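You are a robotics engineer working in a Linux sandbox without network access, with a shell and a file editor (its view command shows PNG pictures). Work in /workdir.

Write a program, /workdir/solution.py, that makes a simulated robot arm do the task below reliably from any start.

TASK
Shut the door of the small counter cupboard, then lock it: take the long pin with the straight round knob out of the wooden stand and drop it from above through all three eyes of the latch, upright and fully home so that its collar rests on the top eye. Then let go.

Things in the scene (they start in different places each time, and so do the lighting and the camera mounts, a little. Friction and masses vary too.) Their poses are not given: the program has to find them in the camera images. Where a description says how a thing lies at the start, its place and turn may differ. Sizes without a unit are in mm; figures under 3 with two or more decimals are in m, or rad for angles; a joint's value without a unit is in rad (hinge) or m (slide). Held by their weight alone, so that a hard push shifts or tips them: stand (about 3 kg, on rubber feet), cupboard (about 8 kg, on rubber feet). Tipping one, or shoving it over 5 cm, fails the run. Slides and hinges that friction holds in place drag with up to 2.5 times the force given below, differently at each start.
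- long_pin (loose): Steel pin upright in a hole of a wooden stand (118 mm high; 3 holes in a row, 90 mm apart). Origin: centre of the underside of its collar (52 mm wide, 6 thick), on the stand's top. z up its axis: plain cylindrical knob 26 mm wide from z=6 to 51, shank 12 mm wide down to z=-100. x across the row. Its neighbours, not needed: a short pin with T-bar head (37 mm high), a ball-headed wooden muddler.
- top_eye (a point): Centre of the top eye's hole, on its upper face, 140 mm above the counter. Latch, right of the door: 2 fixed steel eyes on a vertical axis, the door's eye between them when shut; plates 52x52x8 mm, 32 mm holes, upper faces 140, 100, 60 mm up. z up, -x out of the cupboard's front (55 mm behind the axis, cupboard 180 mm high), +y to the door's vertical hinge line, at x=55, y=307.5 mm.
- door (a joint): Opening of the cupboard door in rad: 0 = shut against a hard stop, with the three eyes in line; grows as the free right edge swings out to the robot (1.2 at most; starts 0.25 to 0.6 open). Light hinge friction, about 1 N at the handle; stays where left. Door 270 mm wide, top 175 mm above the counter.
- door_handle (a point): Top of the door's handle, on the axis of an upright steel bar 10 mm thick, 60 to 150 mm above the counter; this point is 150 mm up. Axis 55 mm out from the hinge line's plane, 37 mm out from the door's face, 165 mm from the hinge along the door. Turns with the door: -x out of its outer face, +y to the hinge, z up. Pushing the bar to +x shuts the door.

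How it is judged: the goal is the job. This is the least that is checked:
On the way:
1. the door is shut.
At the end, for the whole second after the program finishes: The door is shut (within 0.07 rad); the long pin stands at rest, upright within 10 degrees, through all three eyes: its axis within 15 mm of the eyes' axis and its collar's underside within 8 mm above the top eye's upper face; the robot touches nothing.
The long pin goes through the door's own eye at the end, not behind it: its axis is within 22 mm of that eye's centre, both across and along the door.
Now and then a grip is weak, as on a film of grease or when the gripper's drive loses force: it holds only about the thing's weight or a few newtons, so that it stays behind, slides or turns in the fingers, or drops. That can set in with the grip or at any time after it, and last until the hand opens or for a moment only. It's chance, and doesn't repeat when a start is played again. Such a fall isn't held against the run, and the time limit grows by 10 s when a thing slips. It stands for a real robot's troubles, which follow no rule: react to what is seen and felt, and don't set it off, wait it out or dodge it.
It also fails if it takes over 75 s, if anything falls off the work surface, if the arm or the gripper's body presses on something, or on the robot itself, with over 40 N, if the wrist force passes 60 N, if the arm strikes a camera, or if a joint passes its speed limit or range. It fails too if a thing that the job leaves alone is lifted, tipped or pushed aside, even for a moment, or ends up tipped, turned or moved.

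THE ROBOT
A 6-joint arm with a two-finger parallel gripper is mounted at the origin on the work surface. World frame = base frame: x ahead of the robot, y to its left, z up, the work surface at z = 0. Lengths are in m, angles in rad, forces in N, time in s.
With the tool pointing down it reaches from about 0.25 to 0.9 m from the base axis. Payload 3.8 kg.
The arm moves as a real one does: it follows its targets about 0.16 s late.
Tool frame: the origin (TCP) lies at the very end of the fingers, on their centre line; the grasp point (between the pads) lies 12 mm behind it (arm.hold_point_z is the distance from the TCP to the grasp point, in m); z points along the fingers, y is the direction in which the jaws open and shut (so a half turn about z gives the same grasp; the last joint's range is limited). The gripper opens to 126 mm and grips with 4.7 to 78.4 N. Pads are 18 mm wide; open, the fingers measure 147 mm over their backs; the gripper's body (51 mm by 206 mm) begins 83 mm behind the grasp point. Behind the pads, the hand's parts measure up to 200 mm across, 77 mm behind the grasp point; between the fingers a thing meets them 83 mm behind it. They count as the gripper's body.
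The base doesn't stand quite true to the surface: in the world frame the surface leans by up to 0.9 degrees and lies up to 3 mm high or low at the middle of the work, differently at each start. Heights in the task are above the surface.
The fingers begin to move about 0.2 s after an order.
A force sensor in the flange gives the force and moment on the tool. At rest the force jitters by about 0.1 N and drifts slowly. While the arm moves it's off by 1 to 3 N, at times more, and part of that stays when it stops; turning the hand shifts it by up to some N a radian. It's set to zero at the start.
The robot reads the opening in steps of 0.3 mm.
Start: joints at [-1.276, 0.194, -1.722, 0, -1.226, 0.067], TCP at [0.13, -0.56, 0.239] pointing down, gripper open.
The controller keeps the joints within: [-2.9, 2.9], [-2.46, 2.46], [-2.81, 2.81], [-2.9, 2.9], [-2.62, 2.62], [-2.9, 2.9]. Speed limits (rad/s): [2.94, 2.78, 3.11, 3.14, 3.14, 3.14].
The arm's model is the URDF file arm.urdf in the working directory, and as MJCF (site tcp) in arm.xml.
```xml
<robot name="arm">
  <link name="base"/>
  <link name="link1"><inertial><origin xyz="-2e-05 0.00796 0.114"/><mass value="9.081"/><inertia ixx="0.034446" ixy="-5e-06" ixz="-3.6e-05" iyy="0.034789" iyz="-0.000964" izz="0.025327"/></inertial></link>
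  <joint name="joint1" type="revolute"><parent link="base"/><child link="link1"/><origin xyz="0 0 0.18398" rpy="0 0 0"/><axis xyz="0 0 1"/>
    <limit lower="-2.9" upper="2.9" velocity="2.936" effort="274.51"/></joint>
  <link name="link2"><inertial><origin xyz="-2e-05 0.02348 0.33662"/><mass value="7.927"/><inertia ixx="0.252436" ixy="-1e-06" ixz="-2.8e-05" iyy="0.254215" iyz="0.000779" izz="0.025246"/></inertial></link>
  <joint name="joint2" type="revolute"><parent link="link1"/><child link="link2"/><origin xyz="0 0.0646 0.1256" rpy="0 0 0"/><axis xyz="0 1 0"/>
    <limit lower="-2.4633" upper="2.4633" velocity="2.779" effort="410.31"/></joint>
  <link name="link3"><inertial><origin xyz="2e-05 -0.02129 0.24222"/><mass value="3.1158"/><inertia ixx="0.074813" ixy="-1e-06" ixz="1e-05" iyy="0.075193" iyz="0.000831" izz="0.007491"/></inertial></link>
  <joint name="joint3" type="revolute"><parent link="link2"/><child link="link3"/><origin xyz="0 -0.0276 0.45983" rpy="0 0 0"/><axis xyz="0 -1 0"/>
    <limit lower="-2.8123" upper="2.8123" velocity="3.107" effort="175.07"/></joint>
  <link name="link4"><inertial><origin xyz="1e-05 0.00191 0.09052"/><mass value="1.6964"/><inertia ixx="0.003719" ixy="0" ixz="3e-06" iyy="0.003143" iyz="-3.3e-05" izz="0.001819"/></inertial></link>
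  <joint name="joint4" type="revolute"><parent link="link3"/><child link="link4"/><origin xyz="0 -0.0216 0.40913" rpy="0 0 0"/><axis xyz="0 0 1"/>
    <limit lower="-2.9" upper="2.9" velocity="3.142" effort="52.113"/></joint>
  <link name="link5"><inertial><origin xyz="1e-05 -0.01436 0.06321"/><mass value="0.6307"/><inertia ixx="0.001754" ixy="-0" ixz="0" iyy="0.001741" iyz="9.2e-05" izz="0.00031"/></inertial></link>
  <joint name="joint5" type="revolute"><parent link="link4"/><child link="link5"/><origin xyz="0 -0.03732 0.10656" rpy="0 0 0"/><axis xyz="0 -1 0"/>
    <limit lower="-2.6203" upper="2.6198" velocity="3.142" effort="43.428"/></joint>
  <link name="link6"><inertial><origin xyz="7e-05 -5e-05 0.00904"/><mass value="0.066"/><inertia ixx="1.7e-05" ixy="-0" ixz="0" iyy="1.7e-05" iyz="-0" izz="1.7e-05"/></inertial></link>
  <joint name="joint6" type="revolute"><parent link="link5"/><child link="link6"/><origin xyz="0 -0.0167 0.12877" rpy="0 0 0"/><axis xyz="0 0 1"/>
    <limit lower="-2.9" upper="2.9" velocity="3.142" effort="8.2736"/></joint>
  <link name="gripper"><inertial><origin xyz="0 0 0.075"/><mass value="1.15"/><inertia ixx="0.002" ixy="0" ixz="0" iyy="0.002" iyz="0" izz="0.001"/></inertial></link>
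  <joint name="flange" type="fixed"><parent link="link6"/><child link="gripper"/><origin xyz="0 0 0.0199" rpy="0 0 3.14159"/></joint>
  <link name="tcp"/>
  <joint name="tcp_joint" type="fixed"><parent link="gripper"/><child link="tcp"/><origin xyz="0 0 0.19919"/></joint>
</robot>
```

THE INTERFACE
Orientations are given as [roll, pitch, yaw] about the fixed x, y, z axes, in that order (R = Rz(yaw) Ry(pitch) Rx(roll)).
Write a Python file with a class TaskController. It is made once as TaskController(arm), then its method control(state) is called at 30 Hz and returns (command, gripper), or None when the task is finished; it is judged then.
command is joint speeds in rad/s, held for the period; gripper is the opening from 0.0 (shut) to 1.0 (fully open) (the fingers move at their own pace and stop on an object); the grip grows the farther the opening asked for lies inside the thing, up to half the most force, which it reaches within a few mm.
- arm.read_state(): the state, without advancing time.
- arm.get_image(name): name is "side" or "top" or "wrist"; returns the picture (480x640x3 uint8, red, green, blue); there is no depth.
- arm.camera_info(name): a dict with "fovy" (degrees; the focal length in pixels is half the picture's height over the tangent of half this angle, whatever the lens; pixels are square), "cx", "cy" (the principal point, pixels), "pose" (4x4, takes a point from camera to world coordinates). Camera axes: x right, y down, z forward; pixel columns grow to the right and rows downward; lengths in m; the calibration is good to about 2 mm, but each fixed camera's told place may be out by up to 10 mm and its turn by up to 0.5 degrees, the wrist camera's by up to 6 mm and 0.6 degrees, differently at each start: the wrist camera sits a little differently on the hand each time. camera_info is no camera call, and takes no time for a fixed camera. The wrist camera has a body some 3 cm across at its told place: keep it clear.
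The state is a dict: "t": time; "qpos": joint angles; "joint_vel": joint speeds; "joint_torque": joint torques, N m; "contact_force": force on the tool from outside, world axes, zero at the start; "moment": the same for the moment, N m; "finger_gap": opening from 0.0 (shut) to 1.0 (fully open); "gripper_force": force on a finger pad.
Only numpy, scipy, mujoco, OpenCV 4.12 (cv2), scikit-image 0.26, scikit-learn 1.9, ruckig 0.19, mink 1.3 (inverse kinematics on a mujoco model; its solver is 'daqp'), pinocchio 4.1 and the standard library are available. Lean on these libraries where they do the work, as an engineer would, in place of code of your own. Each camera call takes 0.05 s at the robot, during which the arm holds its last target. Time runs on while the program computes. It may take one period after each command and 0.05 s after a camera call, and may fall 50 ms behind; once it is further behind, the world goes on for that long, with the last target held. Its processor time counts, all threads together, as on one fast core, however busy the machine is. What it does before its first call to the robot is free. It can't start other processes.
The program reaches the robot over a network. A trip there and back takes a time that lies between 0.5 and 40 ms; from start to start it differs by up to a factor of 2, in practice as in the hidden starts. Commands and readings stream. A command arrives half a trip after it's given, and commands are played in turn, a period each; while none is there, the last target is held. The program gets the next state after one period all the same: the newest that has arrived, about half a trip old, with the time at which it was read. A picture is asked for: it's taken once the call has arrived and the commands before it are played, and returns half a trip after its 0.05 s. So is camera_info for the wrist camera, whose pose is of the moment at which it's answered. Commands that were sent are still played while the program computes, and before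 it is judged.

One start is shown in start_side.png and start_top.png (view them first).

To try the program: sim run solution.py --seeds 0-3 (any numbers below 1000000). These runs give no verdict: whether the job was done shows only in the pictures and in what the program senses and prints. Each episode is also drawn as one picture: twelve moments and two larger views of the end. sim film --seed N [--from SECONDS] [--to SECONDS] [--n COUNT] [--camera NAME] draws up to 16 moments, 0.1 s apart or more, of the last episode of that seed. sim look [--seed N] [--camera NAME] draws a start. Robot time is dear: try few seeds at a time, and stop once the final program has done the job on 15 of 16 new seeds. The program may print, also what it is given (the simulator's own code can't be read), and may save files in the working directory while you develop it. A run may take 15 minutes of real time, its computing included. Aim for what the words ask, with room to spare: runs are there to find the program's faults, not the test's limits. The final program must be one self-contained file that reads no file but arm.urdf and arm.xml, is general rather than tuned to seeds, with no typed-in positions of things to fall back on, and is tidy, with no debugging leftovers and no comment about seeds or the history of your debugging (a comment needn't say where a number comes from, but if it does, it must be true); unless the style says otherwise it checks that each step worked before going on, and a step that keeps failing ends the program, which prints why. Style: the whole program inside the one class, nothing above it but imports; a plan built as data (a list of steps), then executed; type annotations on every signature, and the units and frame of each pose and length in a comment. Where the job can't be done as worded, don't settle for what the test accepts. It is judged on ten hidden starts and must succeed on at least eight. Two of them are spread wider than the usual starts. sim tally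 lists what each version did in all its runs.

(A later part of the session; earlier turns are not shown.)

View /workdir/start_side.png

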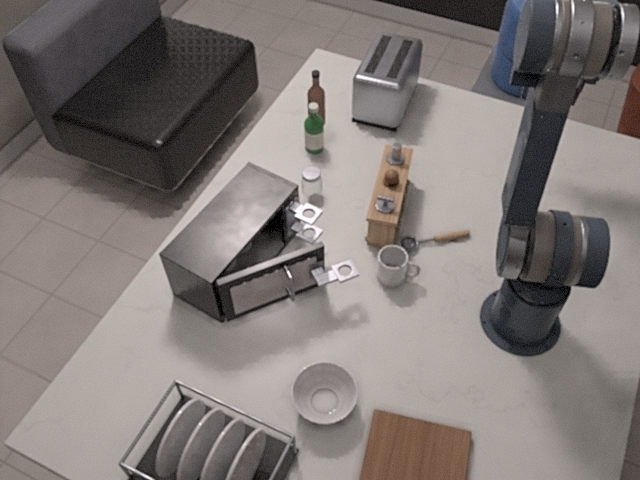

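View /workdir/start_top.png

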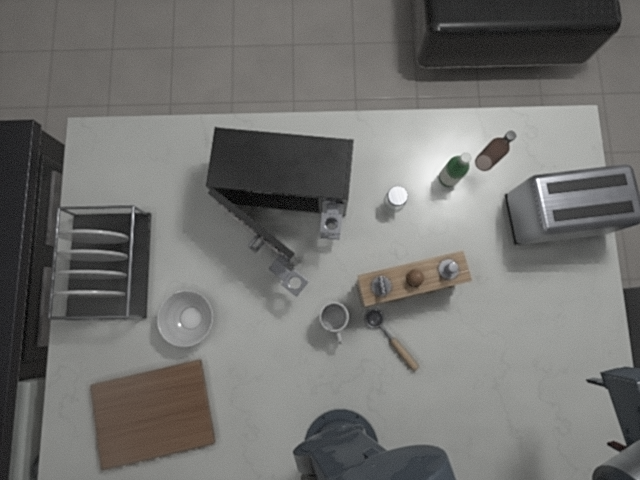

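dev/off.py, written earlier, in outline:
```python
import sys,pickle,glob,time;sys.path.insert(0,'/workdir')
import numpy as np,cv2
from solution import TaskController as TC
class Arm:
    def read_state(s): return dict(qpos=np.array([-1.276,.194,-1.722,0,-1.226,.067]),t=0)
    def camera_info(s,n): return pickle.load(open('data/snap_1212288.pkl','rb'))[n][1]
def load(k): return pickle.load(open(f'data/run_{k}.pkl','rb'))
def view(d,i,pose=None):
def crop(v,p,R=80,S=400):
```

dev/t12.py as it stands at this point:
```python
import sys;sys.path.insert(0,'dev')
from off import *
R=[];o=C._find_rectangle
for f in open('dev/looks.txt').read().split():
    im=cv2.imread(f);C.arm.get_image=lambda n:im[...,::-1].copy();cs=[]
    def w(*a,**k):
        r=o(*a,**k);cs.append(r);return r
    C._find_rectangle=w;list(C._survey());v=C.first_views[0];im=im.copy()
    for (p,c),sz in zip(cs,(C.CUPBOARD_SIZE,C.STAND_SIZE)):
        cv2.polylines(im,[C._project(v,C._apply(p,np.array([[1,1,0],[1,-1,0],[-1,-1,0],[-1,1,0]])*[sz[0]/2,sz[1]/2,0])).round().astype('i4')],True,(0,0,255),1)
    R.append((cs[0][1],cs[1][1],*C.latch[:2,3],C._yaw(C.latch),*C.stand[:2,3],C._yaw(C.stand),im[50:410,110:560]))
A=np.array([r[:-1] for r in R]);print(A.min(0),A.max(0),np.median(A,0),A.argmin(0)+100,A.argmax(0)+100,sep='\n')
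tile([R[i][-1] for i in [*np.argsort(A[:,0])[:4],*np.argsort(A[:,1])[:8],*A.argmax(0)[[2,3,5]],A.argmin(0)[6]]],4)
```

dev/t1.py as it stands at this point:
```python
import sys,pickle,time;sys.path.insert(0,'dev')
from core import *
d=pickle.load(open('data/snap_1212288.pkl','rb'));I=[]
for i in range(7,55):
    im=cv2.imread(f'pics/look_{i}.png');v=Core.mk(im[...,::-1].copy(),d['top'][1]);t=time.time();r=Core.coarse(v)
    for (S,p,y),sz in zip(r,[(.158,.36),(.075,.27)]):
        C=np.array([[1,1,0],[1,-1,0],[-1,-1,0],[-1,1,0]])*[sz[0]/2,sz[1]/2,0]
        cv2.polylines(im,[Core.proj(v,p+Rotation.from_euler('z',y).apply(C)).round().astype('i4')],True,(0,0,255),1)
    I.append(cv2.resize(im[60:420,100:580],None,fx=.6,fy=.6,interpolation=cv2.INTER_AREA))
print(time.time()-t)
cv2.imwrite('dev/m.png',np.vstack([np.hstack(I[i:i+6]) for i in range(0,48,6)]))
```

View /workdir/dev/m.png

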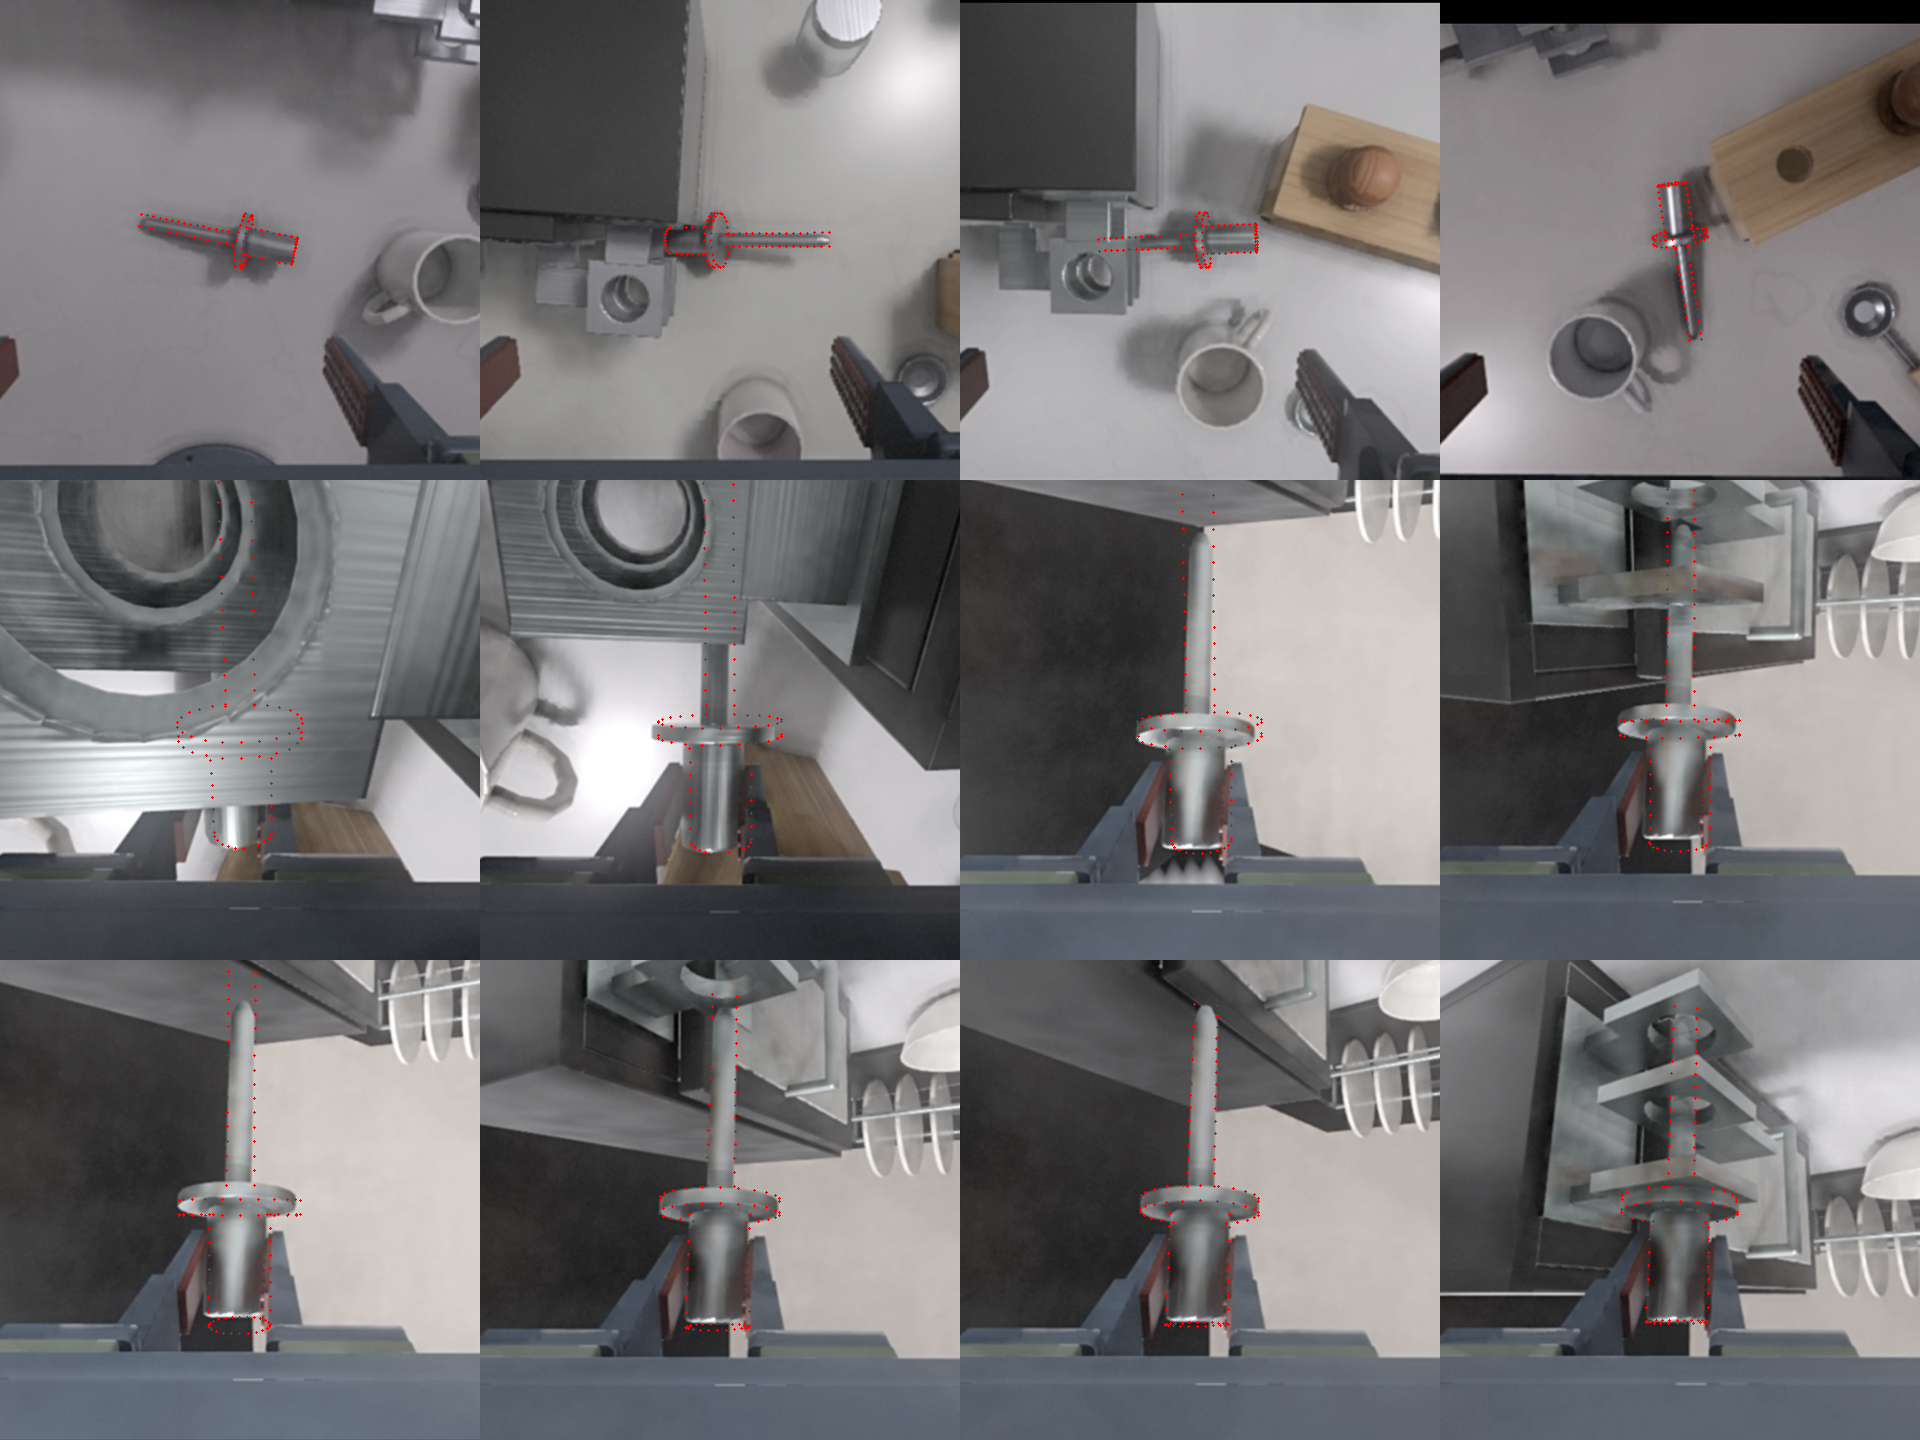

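```bash
cd /workdir; python - <<'E'
s=open('dev/t12.py').read().replace("C._find_rectangle=w;list(C._survey());v=","C._find_rectangle=w\n    try:list(C._survey())\n    except C.Failed:print('fail',f,[c[1] for c in cs])\n    v=")
s+="\nprint(np.sort(A[:,0])[:8],np.sort(A[:,1])[:8],np.argsort(A[:,0])[:4]+100,np.argsort(A[:,1])[:8]+100)\n"
open('dev/t12.py','w').write(s)
E
python dev/t12.py
```

View /workdir/dev/m.png

```text
fail /workdir/pics/look_87.png [np.float32(0.05018481), np.float32(0.43775594)]
[ 0.05   0.185 -0.012 -0.585 -0.175  0.373 -0.405 -0.733]
[ 0.848  0.57   0.661  0.162  0.175  0.634 -0.13   0.733]
[ 0.597  0.374  0.527  0.011  0.     0.487 -0.267 -0.035]
[132 116 132 132 112 151 118 159]
[104 137 142 109 116 128 139 120]
[0.05  0.281 0.307 0.315 0.329 0.362 0.384 0.394] [0.185 0.186 0.192 0.214 0.224 0.224 0.225 0.234] [132 172 105 109] [116 181 125 124 143 113 138 191]
```

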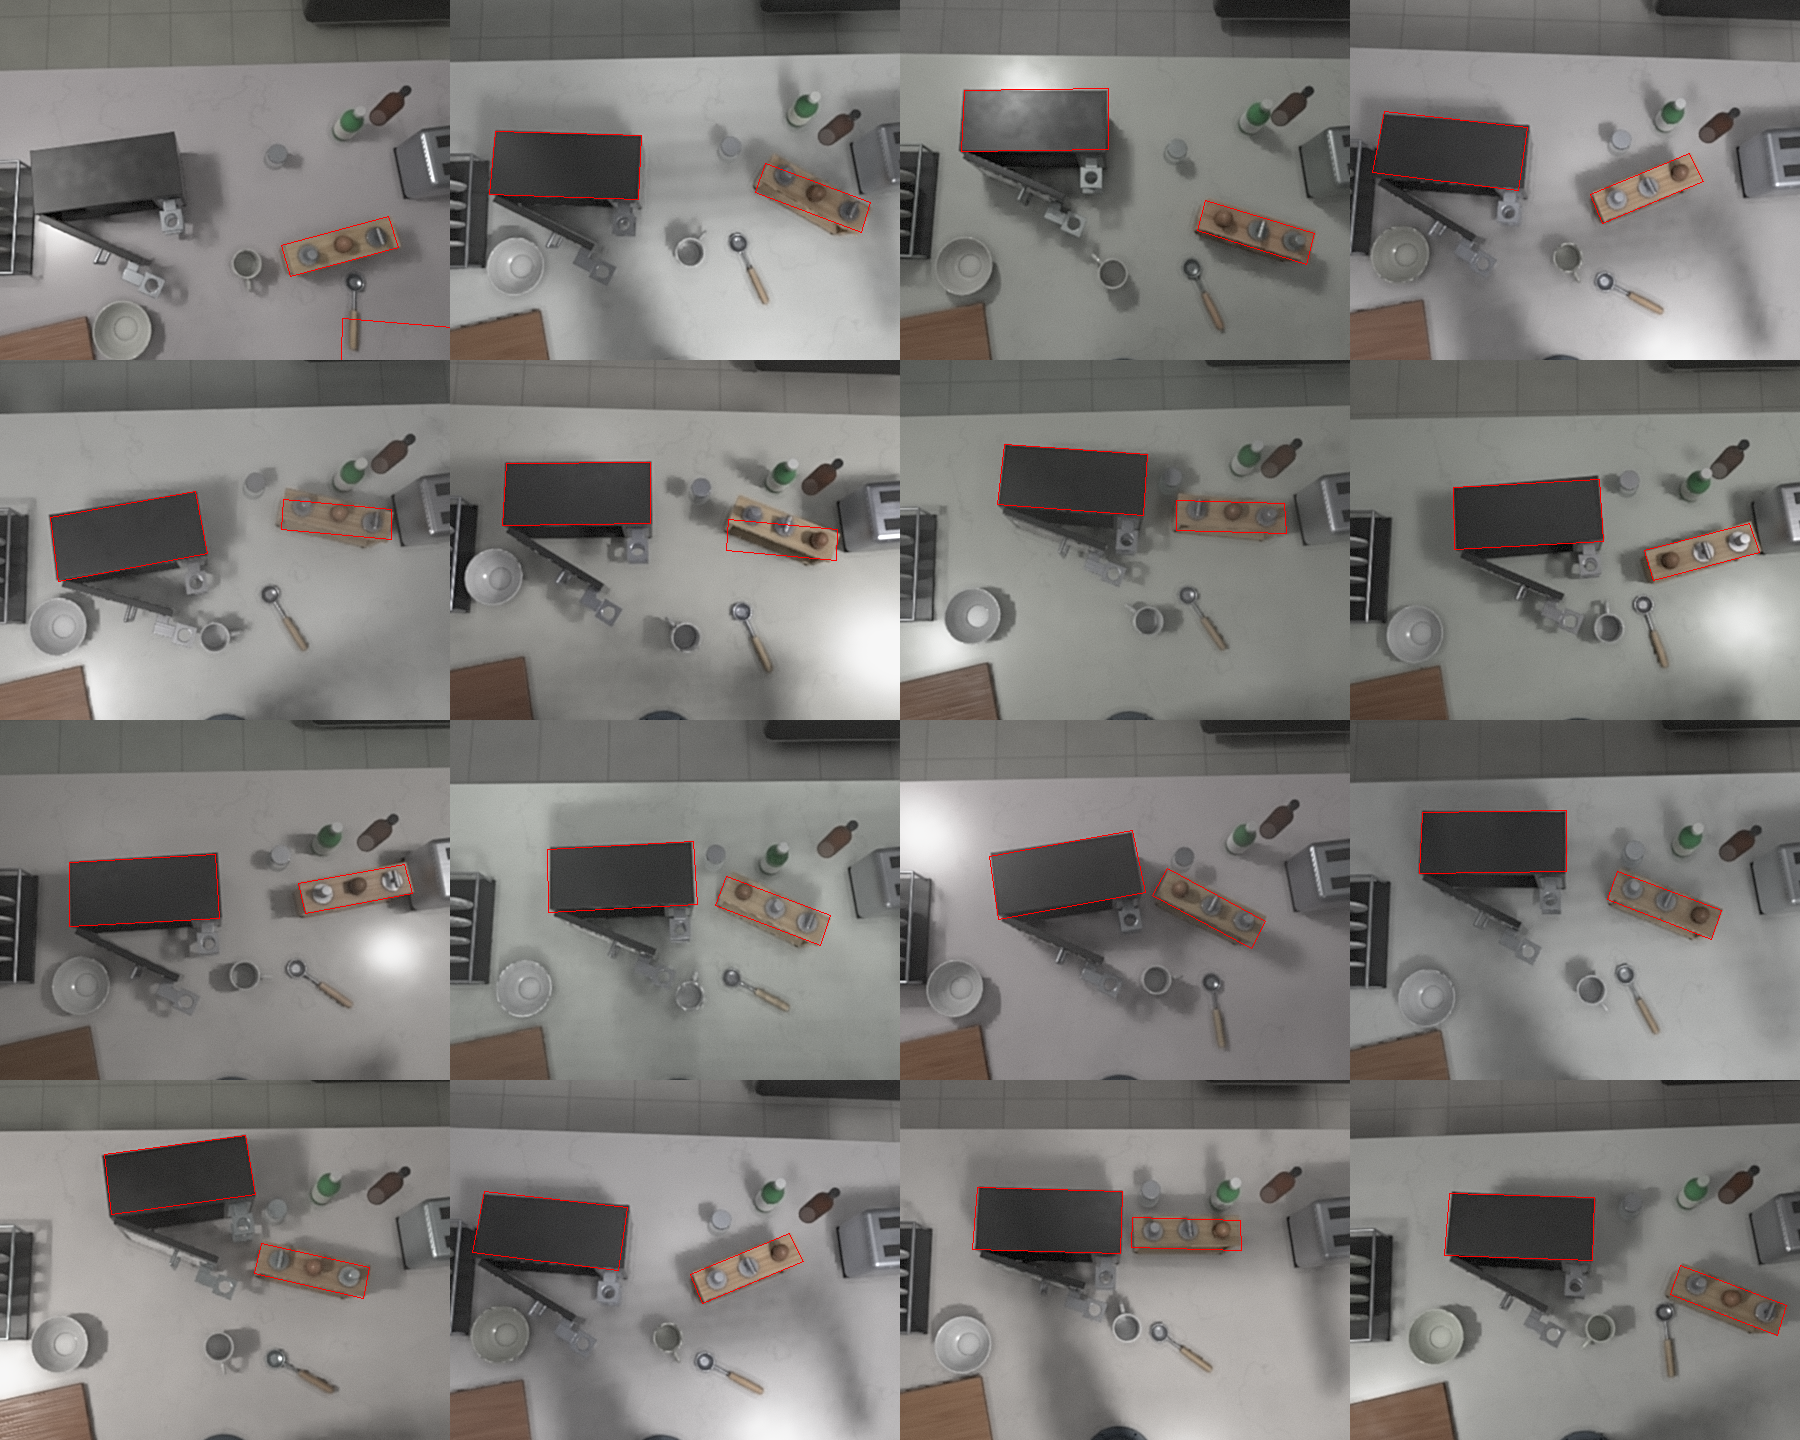

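```bash
cd /workdir; cat > dev/t13.py <<'E'
import sys;sys.path.insert(0,'dev')
from off import *
F=[f'pics/look_{i}.png' for i in range(7,55)]+open('dev/looks.txt').read().split()
t=np.arange(-.65,.65,.005);grid=np.stack(np.meshgrid(t,t,0.,indexing='ij'),-1)[:,:,0];rows,cols=16,36;out=[]
for f in F:
    im=cv2.imread(f);C.arm.get_image=lambda n:im[...,::-1].copy();v=C._view('top');feat=-v.colour.mean(2);S=[];P=[]
    for yaw in np.radians(np.arange(-35,36,2.5)):
        pts=C._apply(C._pose((.5,0,.18),yaw),grid);plan=cv2.remap(feat,C._project(v,pts),None,1,borderMode=1)
        st=(cv2.blur(plan,(2*cols-1,3)),cv2.blur(plan,(3,2*rows-1)))
        s=np.array([np.roll(st[a],g*(h-2),a)-np.roll(st[a],g*(h+2),a) for a,h in enumerate((rows,cols)) for g in(1,-1)])
        r=cv2.blur(abs(plan-cv2.blur(plan,(7,7))),(2*cols-7,2*rows-7));re=np.hypot(pts[...,0],pts[...,1]);ok=(re>.25)&(re<.95)&(pts[...,0]>.1)
        s=s[:,ok];r=r[ok];c=s[1:].clip(0,.6)
        S.append([s[1:].min(0)+.3*s[1:].mean(0)-8*r,c.mean(0)-8*r,c.mean(0)-16*r,c.mean(0)+.3*c.min(0)-12*r,(c.sum(0)+abs(s[0]).clip(0,.3))/3-12*r,s[1:].mean(0)-12*r]);P.append(pts[ok])
    S=np.concatenate(S,1);P=np.concatenate(P);ref=np.median(P[S.argmax(1)],0);far=np.linalg.norm(P-ref,axis=1)>.025
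    out.append(np.r_[S[:,~far].max(1)-S[:,far].max(1),S[:,~far].max(1)])
print(np.sort(out,0)[:5],np.median(out,0))
E
python dev/t13.py
```

```text
[[-0.26  -0.395 -0.492 -0.439 -0.53  -0.483 -0.21  -0.195 -0.391 -0.293 -0.284 -0.301]
 [ 0.069  0.04  -0.043  0.038  0.097 -0.032  0.094  0.222  0.102  0.201  0.262  0.176]
 [ 0.069  0.104  0.031  0.082  0.139  0.031  0.124  0.269  0.158  0.229  0.314  0.209]
 [ 0.155  0.104  0.06   0.148  0.164  0.063  0.24   0.273  0.189  0.296  0.328  0.214]
 [ 0.188  0.123  0.079  0.182  0.17   0.083  0.281  0.277  0.195  0.316  0.329  0.236]] [0.502 0.302 0.283 0.437 0.351 0.345 0.597 0.478 0.397 0.584 0.525 0.491]
```

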